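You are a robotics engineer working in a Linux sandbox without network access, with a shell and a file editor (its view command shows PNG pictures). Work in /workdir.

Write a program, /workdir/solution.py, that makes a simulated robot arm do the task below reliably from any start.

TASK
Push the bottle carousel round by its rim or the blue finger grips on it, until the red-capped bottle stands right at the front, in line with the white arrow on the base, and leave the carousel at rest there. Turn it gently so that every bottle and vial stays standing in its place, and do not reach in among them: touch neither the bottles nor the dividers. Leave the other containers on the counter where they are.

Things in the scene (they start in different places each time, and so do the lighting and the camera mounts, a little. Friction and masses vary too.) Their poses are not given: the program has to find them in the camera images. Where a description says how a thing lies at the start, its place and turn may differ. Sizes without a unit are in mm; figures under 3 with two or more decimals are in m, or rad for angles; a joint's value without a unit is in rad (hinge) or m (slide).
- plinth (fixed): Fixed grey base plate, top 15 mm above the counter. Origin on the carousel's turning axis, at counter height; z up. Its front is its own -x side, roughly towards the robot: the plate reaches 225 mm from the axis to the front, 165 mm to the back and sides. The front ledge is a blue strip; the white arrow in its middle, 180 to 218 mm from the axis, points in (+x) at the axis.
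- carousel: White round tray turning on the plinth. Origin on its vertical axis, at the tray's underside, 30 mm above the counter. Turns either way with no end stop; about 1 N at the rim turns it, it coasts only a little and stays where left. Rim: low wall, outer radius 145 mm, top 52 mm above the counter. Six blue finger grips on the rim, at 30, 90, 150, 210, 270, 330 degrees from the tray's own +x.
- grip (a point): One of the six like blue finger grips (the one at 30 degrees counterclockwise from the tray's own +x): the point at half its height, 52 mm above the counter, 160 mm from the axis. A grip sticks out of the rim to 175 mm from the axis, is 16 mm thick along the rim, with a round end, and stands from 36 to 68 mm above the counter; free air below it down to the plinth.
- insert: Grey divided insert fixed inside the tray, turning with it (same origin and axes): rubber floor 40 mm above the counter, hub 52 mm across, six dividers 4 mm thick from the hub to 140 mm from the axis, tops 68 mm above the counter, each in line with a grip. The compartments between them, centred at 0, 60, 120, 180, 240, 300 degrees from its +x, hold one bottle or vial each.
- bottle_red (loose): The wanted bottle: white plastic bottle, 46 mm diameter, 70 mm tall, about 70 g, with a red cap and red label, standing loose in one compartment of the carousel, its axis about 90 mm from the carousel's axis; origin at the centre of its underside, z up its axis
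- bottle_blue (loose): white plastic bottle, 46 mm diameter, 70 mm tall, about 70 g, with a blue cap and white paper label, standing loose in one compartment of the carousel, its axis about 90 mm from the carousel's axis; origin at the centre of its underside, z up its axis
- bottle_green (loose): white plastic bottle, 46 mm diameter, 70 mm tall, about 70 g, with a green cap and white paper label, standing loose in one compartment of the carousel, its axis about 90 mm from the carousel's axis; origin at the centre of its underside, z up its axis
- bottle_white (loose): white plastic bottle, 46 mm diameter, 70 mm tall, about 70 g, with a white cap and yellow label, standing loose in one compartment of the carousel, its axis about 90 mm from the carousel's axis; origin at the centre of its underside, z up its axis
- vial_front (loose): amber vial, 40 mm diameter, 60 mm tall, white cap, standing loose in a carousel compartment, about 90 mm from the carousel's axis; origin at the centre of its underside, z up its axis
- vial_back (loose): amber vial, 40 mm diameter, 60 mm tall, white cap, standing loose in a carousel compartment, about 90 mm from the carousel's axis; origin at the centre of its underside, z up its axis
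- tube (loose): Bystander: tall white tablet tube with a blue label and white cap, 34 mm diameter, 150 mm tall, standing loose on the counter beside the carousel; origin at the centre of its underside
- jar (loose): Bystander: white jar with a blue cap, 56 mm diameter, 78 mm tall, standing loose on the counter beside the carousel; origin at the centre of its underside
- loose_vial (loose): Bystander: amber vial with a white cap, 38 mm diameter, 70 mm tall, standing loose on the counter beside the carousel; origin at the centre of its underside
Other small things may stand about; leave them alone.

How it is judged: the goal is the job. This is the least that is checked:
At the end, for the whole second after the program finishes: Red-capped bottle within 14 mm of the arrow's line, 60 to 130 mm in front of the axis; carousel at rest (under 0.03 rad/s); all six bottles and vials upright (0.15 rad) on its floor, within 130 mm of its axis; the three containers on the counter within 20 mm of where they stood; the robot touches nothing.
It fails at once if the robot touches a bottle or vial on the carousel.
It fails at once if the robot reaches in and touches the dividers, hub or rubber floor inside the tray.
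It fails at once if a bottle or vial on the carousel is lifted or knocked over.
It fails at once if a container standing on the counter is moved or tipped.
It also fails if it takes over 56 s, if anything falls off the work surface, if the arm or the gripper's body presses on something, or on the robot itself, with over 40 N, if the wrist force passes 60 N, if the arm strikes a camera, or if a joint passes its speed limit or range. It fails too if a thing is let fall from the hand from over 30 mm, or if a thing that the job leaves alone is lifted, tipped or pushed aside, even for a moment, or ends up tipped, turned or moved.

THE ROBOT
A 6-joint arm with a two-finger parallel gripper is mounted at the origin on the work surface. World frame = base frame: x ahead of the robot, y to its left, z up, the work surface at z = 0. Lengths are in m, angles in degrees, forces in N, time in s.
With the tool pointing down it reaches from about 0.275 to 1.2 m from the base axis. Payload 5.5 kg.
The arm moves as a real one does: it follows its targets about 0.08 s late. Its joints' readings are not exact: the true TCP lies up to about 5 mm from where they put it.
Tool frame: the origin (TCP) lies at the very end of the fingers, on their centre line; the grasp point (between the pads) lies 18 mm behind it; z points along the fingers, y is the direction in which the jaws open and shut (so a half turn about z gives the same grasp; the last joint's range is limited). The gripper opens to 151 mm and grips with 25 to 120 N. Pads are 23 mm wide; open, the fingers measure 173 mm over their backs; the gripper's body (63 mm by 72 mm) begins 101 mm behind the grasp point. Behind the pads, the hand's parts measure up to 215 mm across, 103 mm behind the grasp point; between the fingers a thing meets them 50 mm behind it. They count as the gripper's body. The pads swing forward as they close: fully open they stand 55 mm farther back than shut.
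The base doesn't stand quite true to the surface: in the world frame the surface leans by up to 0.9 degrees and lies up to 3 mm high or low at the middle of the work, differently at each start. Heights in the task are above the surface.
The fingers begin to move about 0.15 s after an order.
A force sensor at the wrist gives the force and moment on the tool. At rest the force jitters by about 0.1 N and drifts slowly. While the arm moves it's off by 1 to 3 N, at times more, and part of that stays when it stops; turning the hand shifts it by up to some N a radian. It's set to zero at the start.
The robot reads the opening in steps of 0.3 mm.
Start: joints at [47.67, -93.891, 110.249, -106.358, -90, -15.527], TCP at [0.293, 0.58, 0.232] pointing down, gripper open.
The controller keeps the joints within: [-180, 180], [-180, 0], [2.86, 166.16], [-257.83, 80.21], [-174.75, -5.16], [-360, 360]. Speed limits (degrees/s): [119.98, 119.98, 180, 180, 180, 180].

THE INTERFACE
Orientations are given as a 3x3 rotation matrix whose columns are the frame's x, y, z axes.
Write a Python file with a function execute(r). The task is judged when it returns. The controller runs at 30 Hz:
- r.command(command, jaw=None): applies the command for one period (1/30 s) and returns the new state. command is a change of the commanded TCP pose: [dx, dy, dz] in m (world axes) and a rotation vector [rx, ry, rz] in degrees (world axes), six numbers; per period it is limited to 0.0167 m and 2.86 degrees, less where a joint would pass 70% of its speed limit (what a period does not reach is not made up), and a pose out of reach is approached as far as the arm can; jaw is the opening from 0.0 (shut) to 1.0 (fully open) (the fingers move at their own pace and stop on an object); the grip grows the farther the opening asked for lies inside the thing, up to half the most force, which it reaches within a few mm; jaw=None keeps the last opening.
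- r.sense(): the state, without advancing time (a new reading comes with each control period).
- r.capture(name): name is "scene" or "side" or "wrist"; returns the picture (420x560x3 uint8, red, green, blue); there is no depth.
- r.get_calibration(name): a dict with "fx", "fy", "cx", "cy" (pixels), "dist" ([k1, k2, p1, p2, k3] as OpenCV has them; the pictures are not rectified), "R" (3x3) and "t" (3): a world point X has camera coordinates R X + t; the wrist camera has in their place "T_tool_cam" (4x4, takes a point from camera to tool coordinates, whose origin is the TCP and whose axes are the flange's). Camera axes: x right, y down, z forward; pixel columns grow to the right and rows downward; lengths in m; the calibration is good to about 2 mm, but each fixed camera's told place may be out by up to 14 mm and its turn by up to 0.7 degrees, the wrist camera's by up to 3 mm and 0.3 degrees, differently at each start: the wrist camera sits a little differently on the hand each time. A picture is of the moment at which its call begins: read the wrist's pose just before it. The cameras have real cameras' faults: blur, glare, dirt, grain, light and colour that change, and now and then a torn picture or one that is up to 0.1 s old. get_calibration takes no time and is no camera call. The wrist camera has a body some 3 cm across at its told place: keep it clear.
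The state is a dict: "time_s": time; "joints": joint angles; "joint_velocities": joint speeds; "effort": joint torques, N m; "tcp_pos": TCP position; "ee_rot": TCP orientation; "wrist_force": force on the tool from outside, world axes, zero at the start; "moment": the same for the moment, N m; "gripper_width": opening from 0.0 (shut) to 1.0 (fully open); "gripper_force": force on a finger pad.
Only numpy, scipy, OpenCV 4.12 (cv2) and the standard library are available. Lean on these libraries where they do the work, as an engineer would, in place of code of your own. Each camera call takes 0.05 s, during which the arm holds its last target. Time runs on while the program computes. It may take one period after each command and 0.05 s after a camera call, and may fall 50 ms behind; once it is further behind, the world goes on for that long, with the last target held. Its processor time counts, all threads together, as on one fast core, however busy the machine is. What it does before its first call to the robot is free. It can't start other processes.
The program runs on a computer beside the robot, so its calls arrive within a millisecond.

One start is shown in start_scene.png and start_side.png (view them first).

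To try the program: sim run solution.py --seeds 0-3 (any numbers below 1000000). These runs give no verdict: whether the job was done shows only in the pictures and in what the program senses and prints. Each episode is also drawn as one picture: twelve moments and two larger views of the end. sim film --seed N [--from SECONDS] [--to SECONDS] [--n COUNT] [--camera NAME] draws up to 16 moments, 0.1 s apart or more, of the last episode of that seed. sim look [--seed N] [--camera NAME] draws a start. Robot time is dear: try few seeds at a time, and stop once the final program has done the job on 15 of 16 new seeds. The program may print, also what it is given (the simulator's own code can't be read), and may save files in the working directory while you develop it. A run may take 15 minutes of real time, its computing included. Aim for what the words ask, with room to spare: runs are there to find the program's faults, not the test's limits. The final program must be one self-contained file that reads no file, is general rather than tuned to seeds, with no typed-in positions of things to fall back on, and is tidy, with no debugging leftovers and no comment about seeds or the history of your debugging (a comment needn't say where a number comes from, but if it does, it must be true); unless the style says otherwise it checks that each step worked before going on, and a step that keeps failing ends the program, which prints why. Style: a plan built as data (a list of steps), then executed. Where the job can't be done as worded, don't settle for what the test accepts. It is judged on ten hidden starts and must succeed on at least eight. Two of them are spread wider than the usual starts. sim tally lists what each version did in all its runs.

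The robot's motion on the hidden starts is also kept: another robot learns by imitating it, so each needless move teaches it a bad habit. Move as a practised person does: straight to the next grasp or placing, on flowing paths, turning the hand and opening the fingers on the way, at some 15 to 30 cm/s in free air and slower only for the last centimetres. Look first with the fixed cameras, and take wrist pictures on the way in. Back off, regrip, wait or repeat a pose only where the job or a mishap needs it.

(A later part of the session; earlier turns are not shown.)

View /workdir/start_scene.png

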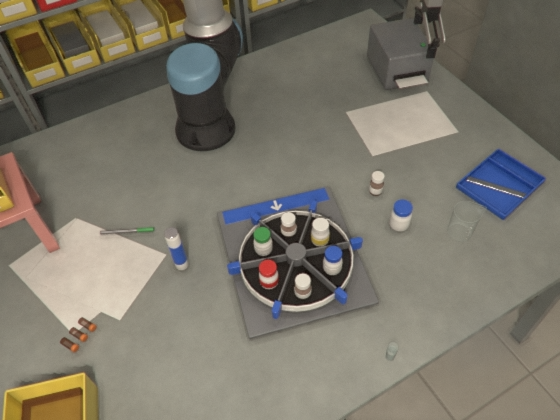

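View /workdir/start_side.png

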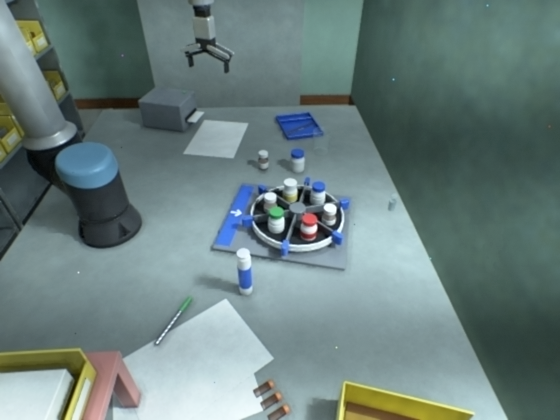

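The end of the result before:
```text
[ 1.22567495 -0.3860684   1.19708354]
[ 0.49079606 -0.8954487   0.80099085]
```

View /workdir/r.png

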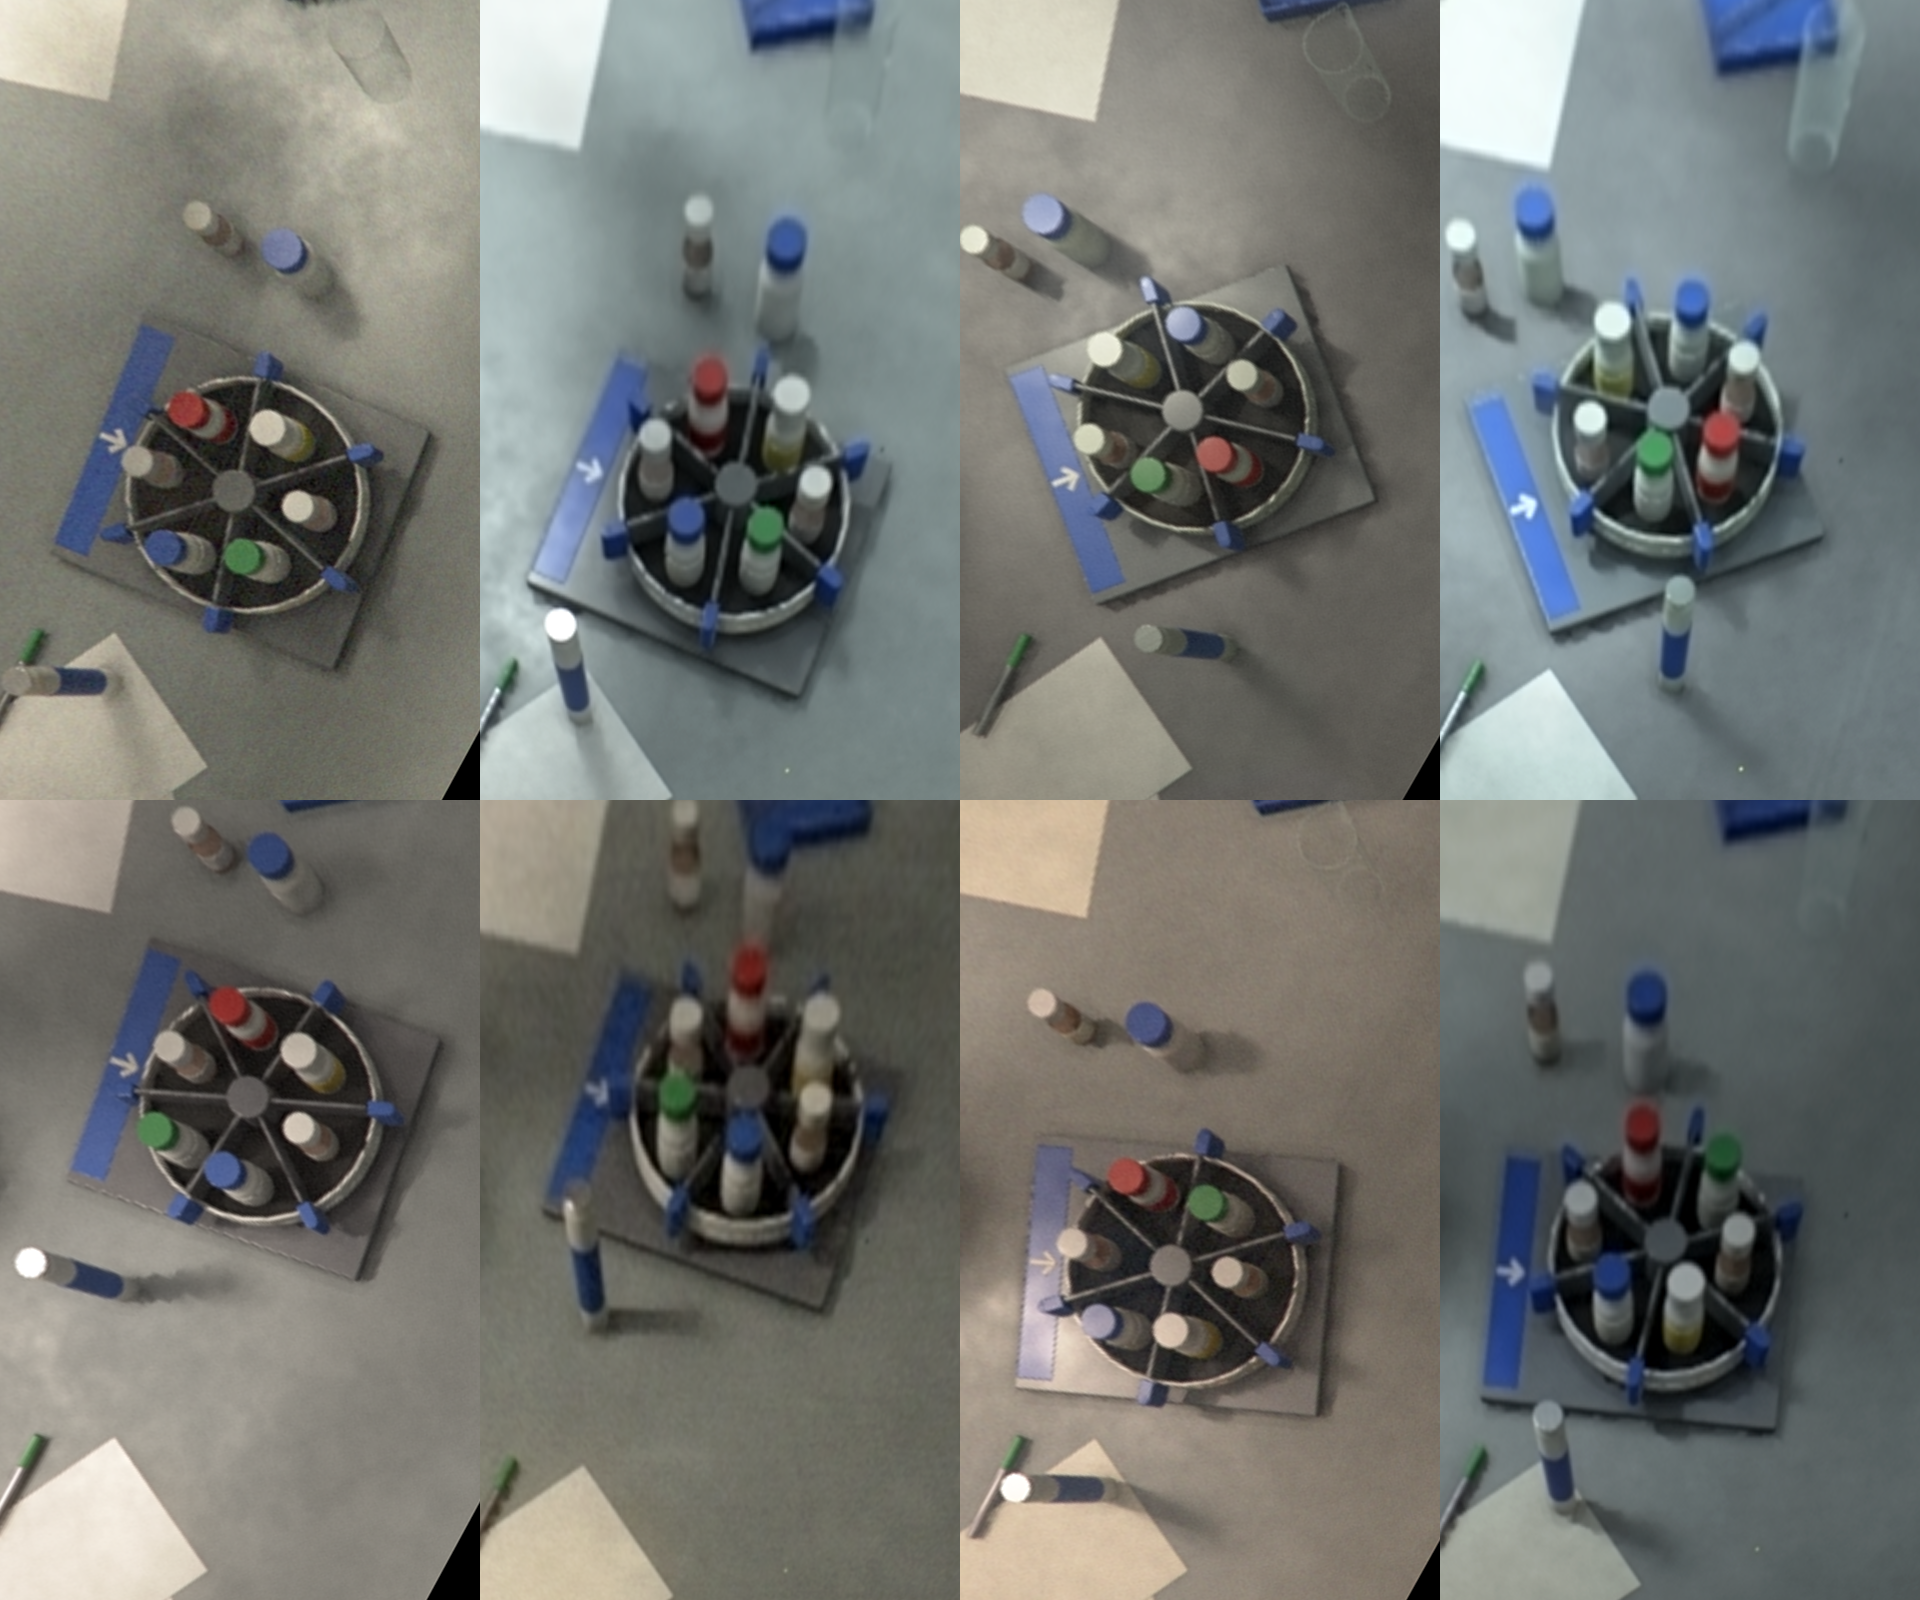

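```bash
cd /workdir; cat > vis.py <<'E'
from dataclasses import dataclass, replace

import cv2
import numpy as np
from scipy.optimize import least_squares

RIM_INNER, RIM_OUTER, RIM_TOP = 0.140, 0.145, 0.052
DIVIDER_HALF, DIVIDER_TOP = 0.002, 0.068
HUB_RADIUS = 0.026
SECTOR = np.pi / 3
STRIP_NEAR, STRIP_FAR, STRIP_TOP = 0.178, 0.222, 0.015
BOTTLE_ORBIT = 0.090
CAP_RADIUS, CAP_TOP, CAP_SKIRT = 0.021, 0.110, 0.012


def wrap(angle, period=2 * np.pi):
    return (angle + period / 2) % period - period / 2


def polar(radius, angle, height=0.0):
    """Points from cylinder coordinates; the arguments broadcast."""
    return np.stack(np.broadcast_arrays(radius * np.cos(angle), radius * np.sin(angle), height), -1)


class View:
    """A picture with its camera's pose, sampled at world points."""

    def __init__(self, picture, lens, rotation, eye, hidden=None):
        self.lens, self.rotation, self.eye, self.hidden = lens, rotation, eye, hidden
        grey = np.median(picture[::8, ::8].reshape(-1, 3), axis=0)
        red, green, blue = cv2.split(cv2.GaussianBlur(picture, (0, 0), 0.7).astype(np.float32))
        red, green, blue = red / float(grey[0] + 1), green / float(grey[1] + 1), blue / float(grey[2] + 1)
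        self.light = (red + green + blue) / 3
        self.blue = (blue - red) / (self.light + 0.4)
        self.red = (red - green) / (self.light + 0.4)

    def pixels(self, points):
        local = (points - self.eye) @ self.rotation.T
        x, y = local[..., 0] / local[..., 2], local[..., 1] / local[..., 2]
        k1, k2, p1, p2, k3 = self.lens["dist"]
        rr = np.minimum(x * x + y * y, 1.0)
        gain = 1 + rr * (k1 + rr * (k2 + rr * k3))
        u = self.lens["fx"] * (x * gain + 2 * p1 * x * y + p2 * (rr + 2 * x * x)) + self.lens["cx"]
        v = self.lens["fy"] * (y * gain + 2 * p2 * x * y + p1 * (rr + 2 * y * y)) + self.lens["cy"]
        return u.astype(np.float32), v.astype(np.float32)

    def sample(self, channel, points):
        u, v = self.pixels(points.reshape(len(points), -1, 3))
        values = cv2.remap(channel, u, v, cv2.INTER_LINEAR, borderMode=cv2.BORDER_CONSTANT, borderValue=np.nan)
        if self.hidden is not None:
            values[cv2.remap(self.hidden, u, v, cv2.INTER_NEAREST) > 0] = np.nan
        return values.reshape(points.shape[:-1])


def fit_outline(view, channel, outline, guess, slack, reaches, contrast):
    guess, slack = np.asarray(guess, float), np.asarray(slack, float)
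    params = guess
    for reach in reaches:
        points, normals = outline(params)
        pixel = np.linalg.norm(points.mean(0) - view.eye) / view.lens["fx"]
        steps = np.arange(-reach - pixel, reach + pixel, pixel / 3)
        profiles = view.sample(channel, points[:, None] + steps[:, None] * normals[:, None])
        fall = profiles[:, :-6] - profiles[:, 6:]
        seen = np.isfinite(fall).all(1)
        fall = np.nan_to_num(fall)
        offsets = steps[3:-3]
        best = (fall * (1 - 0.5 * (offsets / reach) ** 2)).argmax(1)
        used = seen & (fall[np.arange(len(best)), best] > contrast)
        if used.sum() < 8:
            return params, 0.0, 0
        rays = (points + offsets[best, None] * normals - view.eye)[used]

        def misses(p):
            points, normals = outline(p)
            points = points[used] - view.eye
            return ((rays * points[:, 2:] / rays[:, 2:] - points) * normals[used]).sum(1)
        scale = max(reach / 5, 0.001)
        params = least_squares(lambda p: np.r_[misses(p) / scale, 0.3*(p - guess) / slack], params,
                               loss="cauchy", x_scale=slack, max_nfev=8, xtol=1e-3, ftol=1e-3).x
    good = int((np.abs(misses(params)) < max(pixel, 0.0015)).sum())
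    view.dbg.append((rays+view.eye, np.abs(misses(params)) < max(pixel, 0.0015), misses(params))) if hasattr(view,'dbg') else None
    return params, good / max(seen.sum(), 1), good


def tray_outline(view, axis, spoke):
    around = np.linspace(0, 2 * np.pi, 120, endpoint=False)
    around = around[np.abs(wrap(around, SECTOR)) > 0.12]
    outward = polar(1, spoke + around)
    rim_away = ((axis + RIM_OUTER * outward - view.eye) * outward).sum(1) > 0
    rim = polar(np.where(rim_away, RIM_OUTER, RIM_INNER), around, RIM_TOP)
    rim_normals = polar(np.where(rim_away, 1, -1), around)
    radii, spokes = (a.ravel() for a in np.meshgrid(np.linspace(0.04, 0.13, 12), SECTOR * np.arange(6)))
    side = np.sign(polar(1, spoke + spokes + np.pi / 2) @ (axis - view.eye))
    wall_normals = polar(side, spokes + np.pi / 2)
    walls = polar(radii, spokes, DIVIDER_TOP) + DIVIDER_HALF * wall_normals
    points, normals = np.vstack([rim, walls]), np.vstack([rim_normals, wall_normals])

    def outline(p):
        c, s = np.cos(p[3]), np.sin(p[3])
        turn = np.array([[c, s, 0], [-s, c, 0], [0, 0, 1]])
        return points @ turn + p[:3], normals @ turn
    return outline


def search_axis(view):
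    cell = 0.004
    x, y = np.meshgrid(np.arange(0.1, 1.1, cell), np.arange(-0.6, 0.6, cell))
    plan = np.log(np.nan_to_num(view.sample(view.light, np.stack([x, y, np.full_like(x, RIM_TOP)], -1)), nan=1.0) + 0.1)
    span = np.arange(-40, 41) * cell
    radius = np.hypot(*np.meshgrid(span, span))
    ring, floor, out = np.abs(radius - 0.143) < 0.004, np.abs(radius - 0.125) < 0.008, np.abs(radius - 0.155) < 0.004
    kernel = ring / ring.sum() - 0.7 * floor / floor.sum() - 0.3 * out / out.sum()
    score = cv2.filter2D(plan, -1, kernel)
    best = np.unravel_index(score.argmax(), score.shape)
    return np.array([x[best], y[best], 0.0]), score.max()


def search_spoke(view, axis):
    turns = np.radians(np.arange(60.0))
    angles = turns[:, None, None] + SECTOR * np.arange(6)[:, None]
    blue = view.sample(view.blue, axis + polar(np.linspace(0.15, 0.17, 5), angles, 0.06))
    return turns[np.nan_to_num(blue).mean((1, 2)).argmax()]


def search_front(view, axis):
    turns = np.radians(np.arange(90.0, 271.0))[:, None]
    along = polar(np.linspace(-0.14, 0.14, 29), turns + np.pi / 2)
    strip, beyond = (view.sample(view.blue, axis + polar(d, turns, STRIP_TOP) + along) for d in (0.205, 0.24))
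    return turns[np.nan_to_num(strip - beyond).mean(1).argmax(), 0]


def fit_front(view, axis, front):
    along, side = (a.ravel() for a in np.meshgrid(np.linspace(-0.135, 0.135, 40), [-1, 1]))

    def outline(p):
        return axis + polar(p[1] + side * p[2], p[0], STRIP_TOP) + polar(along, p[0] + np.pi / 2), polar(side, p[0])
    return fit_outline(view, view.blue, outline, [front, 0.2, 0.021], [0.1, 0.005, 0.002], (0.014, 0.006), 0.04)


def search_red(view, axis, spoke):
    angles = (spoke + SECTOR * (np.arange(6)[:, None] + 0.5) + np.radians(np.arange(-12, 13, 2))).ravel()
    centres = axis + polar(BOTTLE_ORBIT, angles, CAP_TOP)
    disc = polar(np.array([[0.007], [0.016]]), np.linspace(0, 2 * np.pi, 12, endpoint=False)).reshape(-1, 3)
    redness = np.nan_to_num(view.sample(view.red, centres[:, None] + disc)).mean(1)
    return centres[redness.argmax()], redness.reshape(6, -1).max(1)


def fit_cap(view, centre):
    normals = polar(1, np.linspace(0, 2 * np.pi, 40, endpoint=False))
    facing = ((centre + CAP_RADIUS * normals - view.eye) * normals).sum(1) < 0
    heights = polar(0, 0, centre[2] - CAP_SKIRT * facing)

    def outline(p):
        return heights + [p[0], p[1], 0] + p[2] * normals, normals
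    return fit_outline(view, view.red, outline, [*centre[:2], CAP_RADIUS], [0.01, 0.01, 0.002], (0.012, 0.005), 0.05)
E
cat > t1.py <<'E'
from vis import *
import pickle,glob,time
np.set_printoptions(precision=3,suppress=True,linewidth=200)
fs=sorted(glob.glob('data/g*.pkl'),key=lambda f:int(f[6:].split('_')[0]))
tiles=[]
for f in fs:
    d=pickle.load(open(f,'rb'))
    for n in('scene','side'):
        t0=time.process_time()
        c=d[n+'_cal']; v=View(d[n],c,c['R'],-c['R'].T@c['t']); v.dbg=[]
        a,sc=search_axis(v); sp=search_spoke(v,a)
        p,q,g=fit_outline(v,v.light,tray_outline(v,a,sp),[*a,sp],[.01,.01,1e-4,.1],(.012,.005),.1)
        ax=p[:3]
        fr,qf,_=fit_front(v,ax,search_front(v,ax))
        c0,red=search_red(v,ax,p[3]); cp,qc,_=fit_cap(v,c0)
        ra=np.arctan2(cp[1]-ax[1],cp[0]-ax[0])
        print(f[5:8],n[:2],'%.2f'%sc,ax[:2],'sp %.1f q%.2f'%(np.degrees(p[3]),q),'front %.1f'%np.degrees(fr[0]),fr[1:]*1e3,'q%.2f'%qf,'red',np.sort(red)[-2:],'r %.0f rad %.1f q%.2f off %.1f turn %.1f'%(np.hypot(*(cp[:2]-ax[:2]))*1e3,cp[2]*1e3,qc,np.degrees(wrap(ra-p[3]-SECTOR/2,SECTOR)),np.degrees(wrap(fr[0]-ra))),'t%.3f'%(time.process_time()-t0))
        u0,v0=v.pixels(ax); S=3
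        M=np.array([[S,0,-S*u0+300],[0,S,-S*v0+270]],'f4')
        im=cv2.warpAffine(d[n][...,::-1],M,(600,500),flags=cv2.INTER_CUBIC)
        for P,ok,_ in v.dbg:
            for u,w,o in zip(*v.pixels(P),ok): cv2.circle(im,(int(round(S*(u-u0)+300)),int(round(S*(w-v0)+270))),1,(0,255,0) if o else (255,0,255),-1)
        tiles.append(im)
cv2.imwrite('r.png',np.vstack([np.hstack(tiles[i:i+3]) for i in (0,8,11)]))
E
python3 t1.py
```

View /workdir/r.png

```text
g0_ sc 0.48 [ 0.567 -0.123] sp 18.1 q0.94 front 158.0 [199.272  22.641] q0.99 red [0.033 0.593] r 91 rad 19.7 q1.00 off 3.1 turn 46.8 t0.030
g0_ si 0.57 [ 0.566 -0.128] sp 18.3 q0.74 front 157.1 [198.381  24.482] q0.96 red [0.039 0.539] r 90 rad 17.9 q1.00 off 3.1 turn 45.7 t0.023
g1_ sc 0.52 [ 0.54  -0.019] sp 46.5 q0.88 front 201.1 [198.849  23.477] q0.94 red [-0.016  0.412] r 89 rad 21.7 q1.00 off -2.7 turn -112.7 t0.022
g1_ si 0.52 [ 0.534 -0.029] sp 45.8 q0.81 front 200.5 [196.884  21.691] q0.97 red [0.051 0.684] r 88 rad 21.8 q0.95 off -3.7 turn -111.6 t0.023
g2_ sc 0.61 [0.561 0.092] sp 51.2 q0.91 front 162.2 [198.334  22.249] q0.97 red [0.031 0.605] r 99 rad 20.5 q1.00 off -5.9 turn -93.1 t0.020
g2_ si 0.63 [0.576 0.075] sp 51.1 q0.82 front 162.2 [195.836  22.037] q0.91 red [0.02  0.151] r 98 rad 24.5 q0.80 off -7.3 turn -91.6 t0.021
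g3_ sc 0.62 [ 0.559 -0.021] sp 18.6 q0.94 front 184.1 [194.561  21.747] q0.99 red [0.042 0.671] r 89 rad 19.9 q0.95 off -3.5 turn -41.0 t0.018
g3_ si 0.60 [ 0.566 -0.022] sp 18.4 q0.73 front 183.8 [198.489  21.542] q0.96 red [0.071 0.669] r 87 rad 23.1 q1.00 off -4.2 turn -40.5 t0.019
g4_ sc 0.54 [0.579 0.115] sp 56.0 q0.94 front 160.8 [200.023  22.557] q0.99 red [0.047 0.718] r 92 rad 19.8 q1.00 off 4.9 turn 70.0 t0.022
g4_ si 0.70 [0.584 0.116] sp 55.7 q0.78 front 160.6 [200.122  21.985] q0.91 red [0.07  0.681] r 90 rad 17.8 q1.00 off 5.7 turn 69.3 t0.020
g5_ sc 0.53 [ 0.531 -0.089] sp 16.9 q0.79 front 174.7 [199.006  23.186] q0.93 red [0.023 0.448] r 99 rad 19.7 q0.95 off -0.3 turn 68.0 t0.023
g5_ si 0.71 [ 0.53  -0.077] sp 16.1 q0.79 front 174.0 [197.86   21.748] q0.99 red [0.063 0.742] r 96 rad 17.0 q1.00 off 0.6 turn 67.3 t0.021
g6_ sc 0.58 [0.591 0.153] sp 59.7 q0.92 front 170.9 [198.997  22.444] q1.00 red [0.033 0.396] r 89 rad 20.6 q0.97 off 0.7 turn 80.5 t0.019
g6_ si 0.44 [0.588 0.147] sp -0.2 q0.70 front 170.9 [196.116  22.668] q0.90 red [0.062 0.339] r 87 rad 18.7 q1.00 off 1.0 turn 80.1 t0.022
g7_ sc 0.59 [ 0.561 -0.003] sp 32.1 q0.95 front 167.9 [199.307  22.573] q0.99 red [0.001 0.651] r 89 rad 20.1 q1.00 off 4.0 turn 41.8 t0.027
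g7_ si 0.51 [ 0.561 -0.009] sp 32.6 q0.76 front 168.1 [199.307  23.055] q0.95 red [0.048 0.604] r 88 rad 17.4 q1.00 off 6.5 turn 38.9 t0.022
g8_ sc 0.59 [0.552 0.112] sp 37.2 q0.95 front 192.7 [197.573  22.019] q0.94 red [0.04  0.749] r 96 rad 19.0 q1.00 off -3.5 turn 69.0 t0.022
g8_ si 0.46 [0.534 0.103] sp 36.9 q0.77 front 193.1 [198.703  21.846] q1.00 red [0.096 0.647] r 93 rad 17.4 q1.00 off -0.4 turn 66.7 t0.021
g9_ sc 0.60 [ 0.515 -0.146] sp 1.9 q0.94 front 193.0 [198.864  22.314] q1.00 red [0.086 0.568] r 93 rad 20.5 q1.00 off -0.8 turn 101.9 t0.022
g9_ si 0.47 [ 0.513 -0.149] sp 2.2 q0.75 front 193.5 [200.316  24.598] q0.99 red [0.038 0.3  ] r 91 rad 18.5 q1.00 off -1.0 turn 102.4 t0.019
g10 sc 0.57 [0.578 0.051] sp 29.2 q0.87 front 164.4 [200.785  23.588] q0.97 red [0.017 0.177] r 93 rad 21.0 q0.97 off 1.5 turn 43.7 t0.019
g10 si 0.31 [0.57 0.05] sp 29.2 q0.77 front 164.0 [201.161  22.657] q0.97 red [0.021 0.527] r 92 rad 17.2 q1.00 off 2.3 turn 42.5 t0.021
g11 sc 0.64 [ 0.532 -0.11 ] sp 51.6 q0.95 front 158.5 [196.481  22.6  ] q0.99 red [0.031 0.623] r 90 rad 21.2 q1.00 off 1.5 turn 135.4 t0.022
g11 si 0.60 [ 0.544 -0.098] sp 52.1 q0.83 front 158.9 [196.512  23.067] q0.95 red [0.226 0.608] r 90 rad 18.6 q1.00 off -0.2 turn 137.0 t0.021
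```

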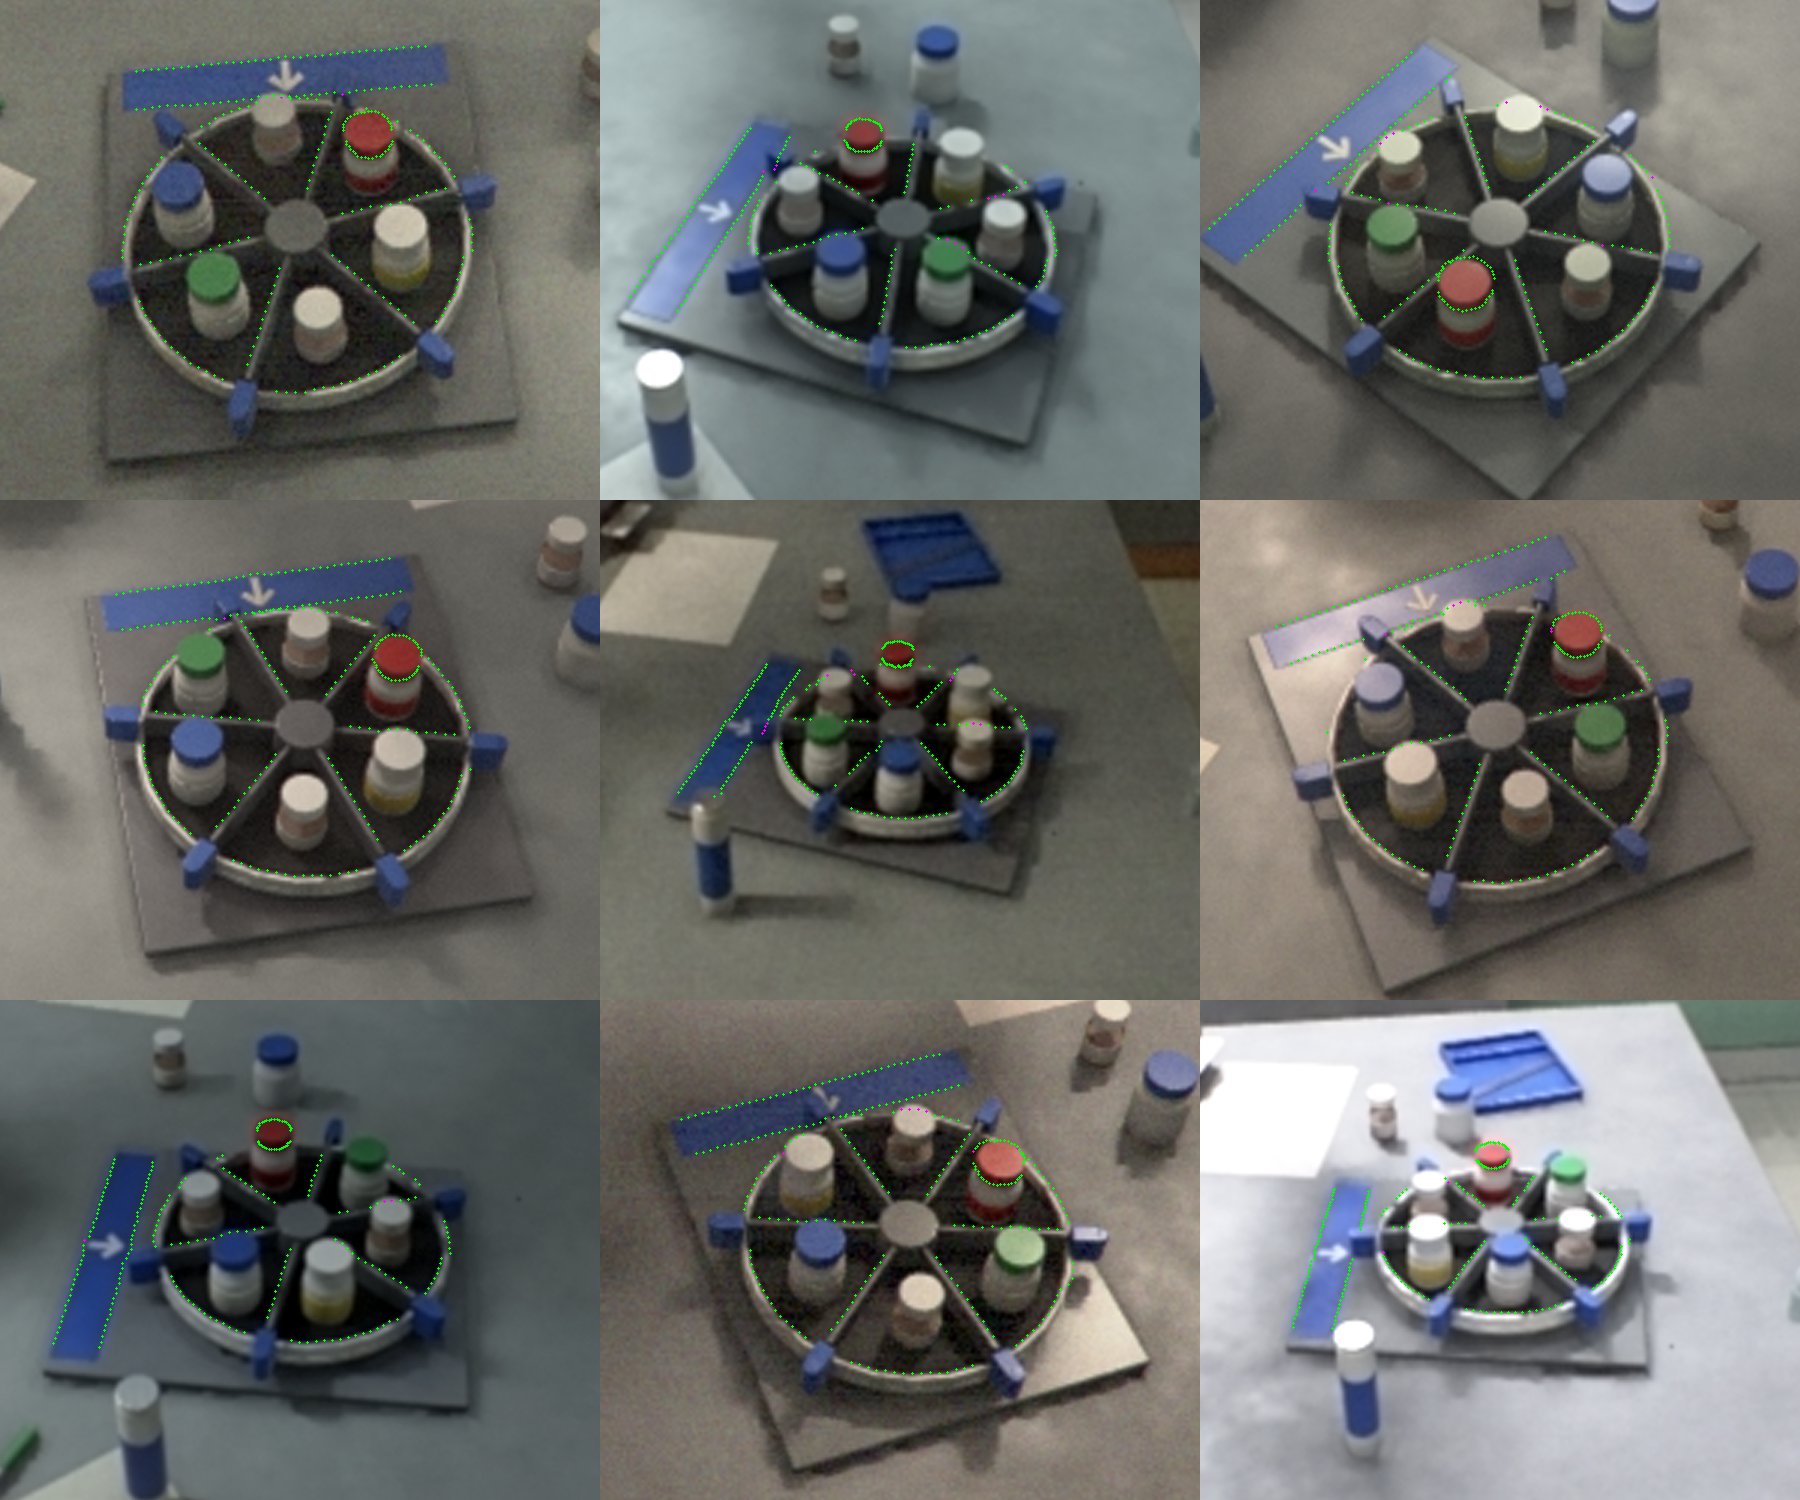

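```bash
cd /workdir; (cat vis.py; cat <<'E'

import pickle
from scipy.spatial.transform import Rotation
def execute(r):
    c=r.get_calibration('scene'); v=View(r.capture('scene'),c,c['R'],-c['R'].T@c['t'])
    a,sc=search_axis(v); sp=search_spoke(v,a)
    p,q,g=fit_outline(v,v.light,tray_outline(v,a,sp),[*a,sp],[.01,.01,1e-4,.1],(.012,.005),.1)
    s=r.sense(); cur=np.r_[s['tcp_pos'],np.arctan2(s['ee_rot'][1,0],s['ee_rot'][0,0])]
    out=[]
    def go(t,T):
        nonlocal cur
        c0=cur.copy(); n=int(T*30)
        for i in range(1,n+1):
            u=i/n; w=c0+(t-c0)*(3*u*u-2*u**3); d=w-cur; cur=w
            s=r.command([*d[:3],0,0,np.degrees(d[3])],0.0)
        for i in range(6): s=r.command([0]*6,0.0)
        out.append(dict(s=s,wrist=r.capture('wrist'),side=r.capture('side'),scene=r.capture('scene')))
        print(s['time_s'],s['tcp_pos']-cur[:3],s['gripper_width'],s['wrist_force'])
    az=p[3]+2*SECTOR-0.2
    for z,yaw,T in((.22,az,3),(.16,az,.7),(.22,az-np.pi,3.5),(.16,az-np.pi,.7),(.10,az-np.pi,.7)):
        go(np.r_[p[:3]+polar(.166,az,z),yaw],T)
    pickle.dump(dict(out=out,p=p,cal=r.get_calibration('wrist')),open('/workdir/data/probe.pkl','wb'))
E
) > probe.py; sim run probe.py --seeds 0; python3 -c "
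import pickle,cv2,numpy as np
d=pickle.load(open('data/probe.pkl','rb'));o=d['out']
ims=[x['wrist'] for x in o]+[o[4]['side'],o[4]['scene'],o[1]['side'],o[1]['scene']]
cv2.imwrite('r.png',np.vstack([np.hstack(ims[i:i+3]) for i in (0,3,6)])[...,::-1])"
```

View /workdir/r.png

```text
seed 0: ran (11.7 s)
  peaks (forces smoothed over 0.04 s; joint_speed as a share of its limit): {'wrist_N': 1.03, 'joint_speed': 0.43}
  printed:
    3.25 [ 5.66634250e-06 -2.77967910e-05 -7.17225717e-06] 0.0 [-0.91432363 -0.34794433 -0.2002982 ]
    4.3 [-4.80493265e-05  1.67768067e-05 -6.01333578e-05] 0.0 [-1.02736675 -0.20612312  0.05691569]
    8.15 [3.06702131e-06 9.68059875e-07 2.23291564e-06] 0.0 [ 0.75334624 -1.52709517  0.01913844]
    9.2 [-4.93085828e-05  1.76813989e-05 -6.15051979e-05] 0.0 [ 0.49183796 -1.8915358  -0.00356469]
    10.25 [-5.54065575e-05  1.81359386e-05 -6.24362612e-05] 0.0 [ 0.56910061 -1.54128561  0.26172824]
seed 0 drawn, picture: /workdir/pics/film_13_0.png
1 run
```

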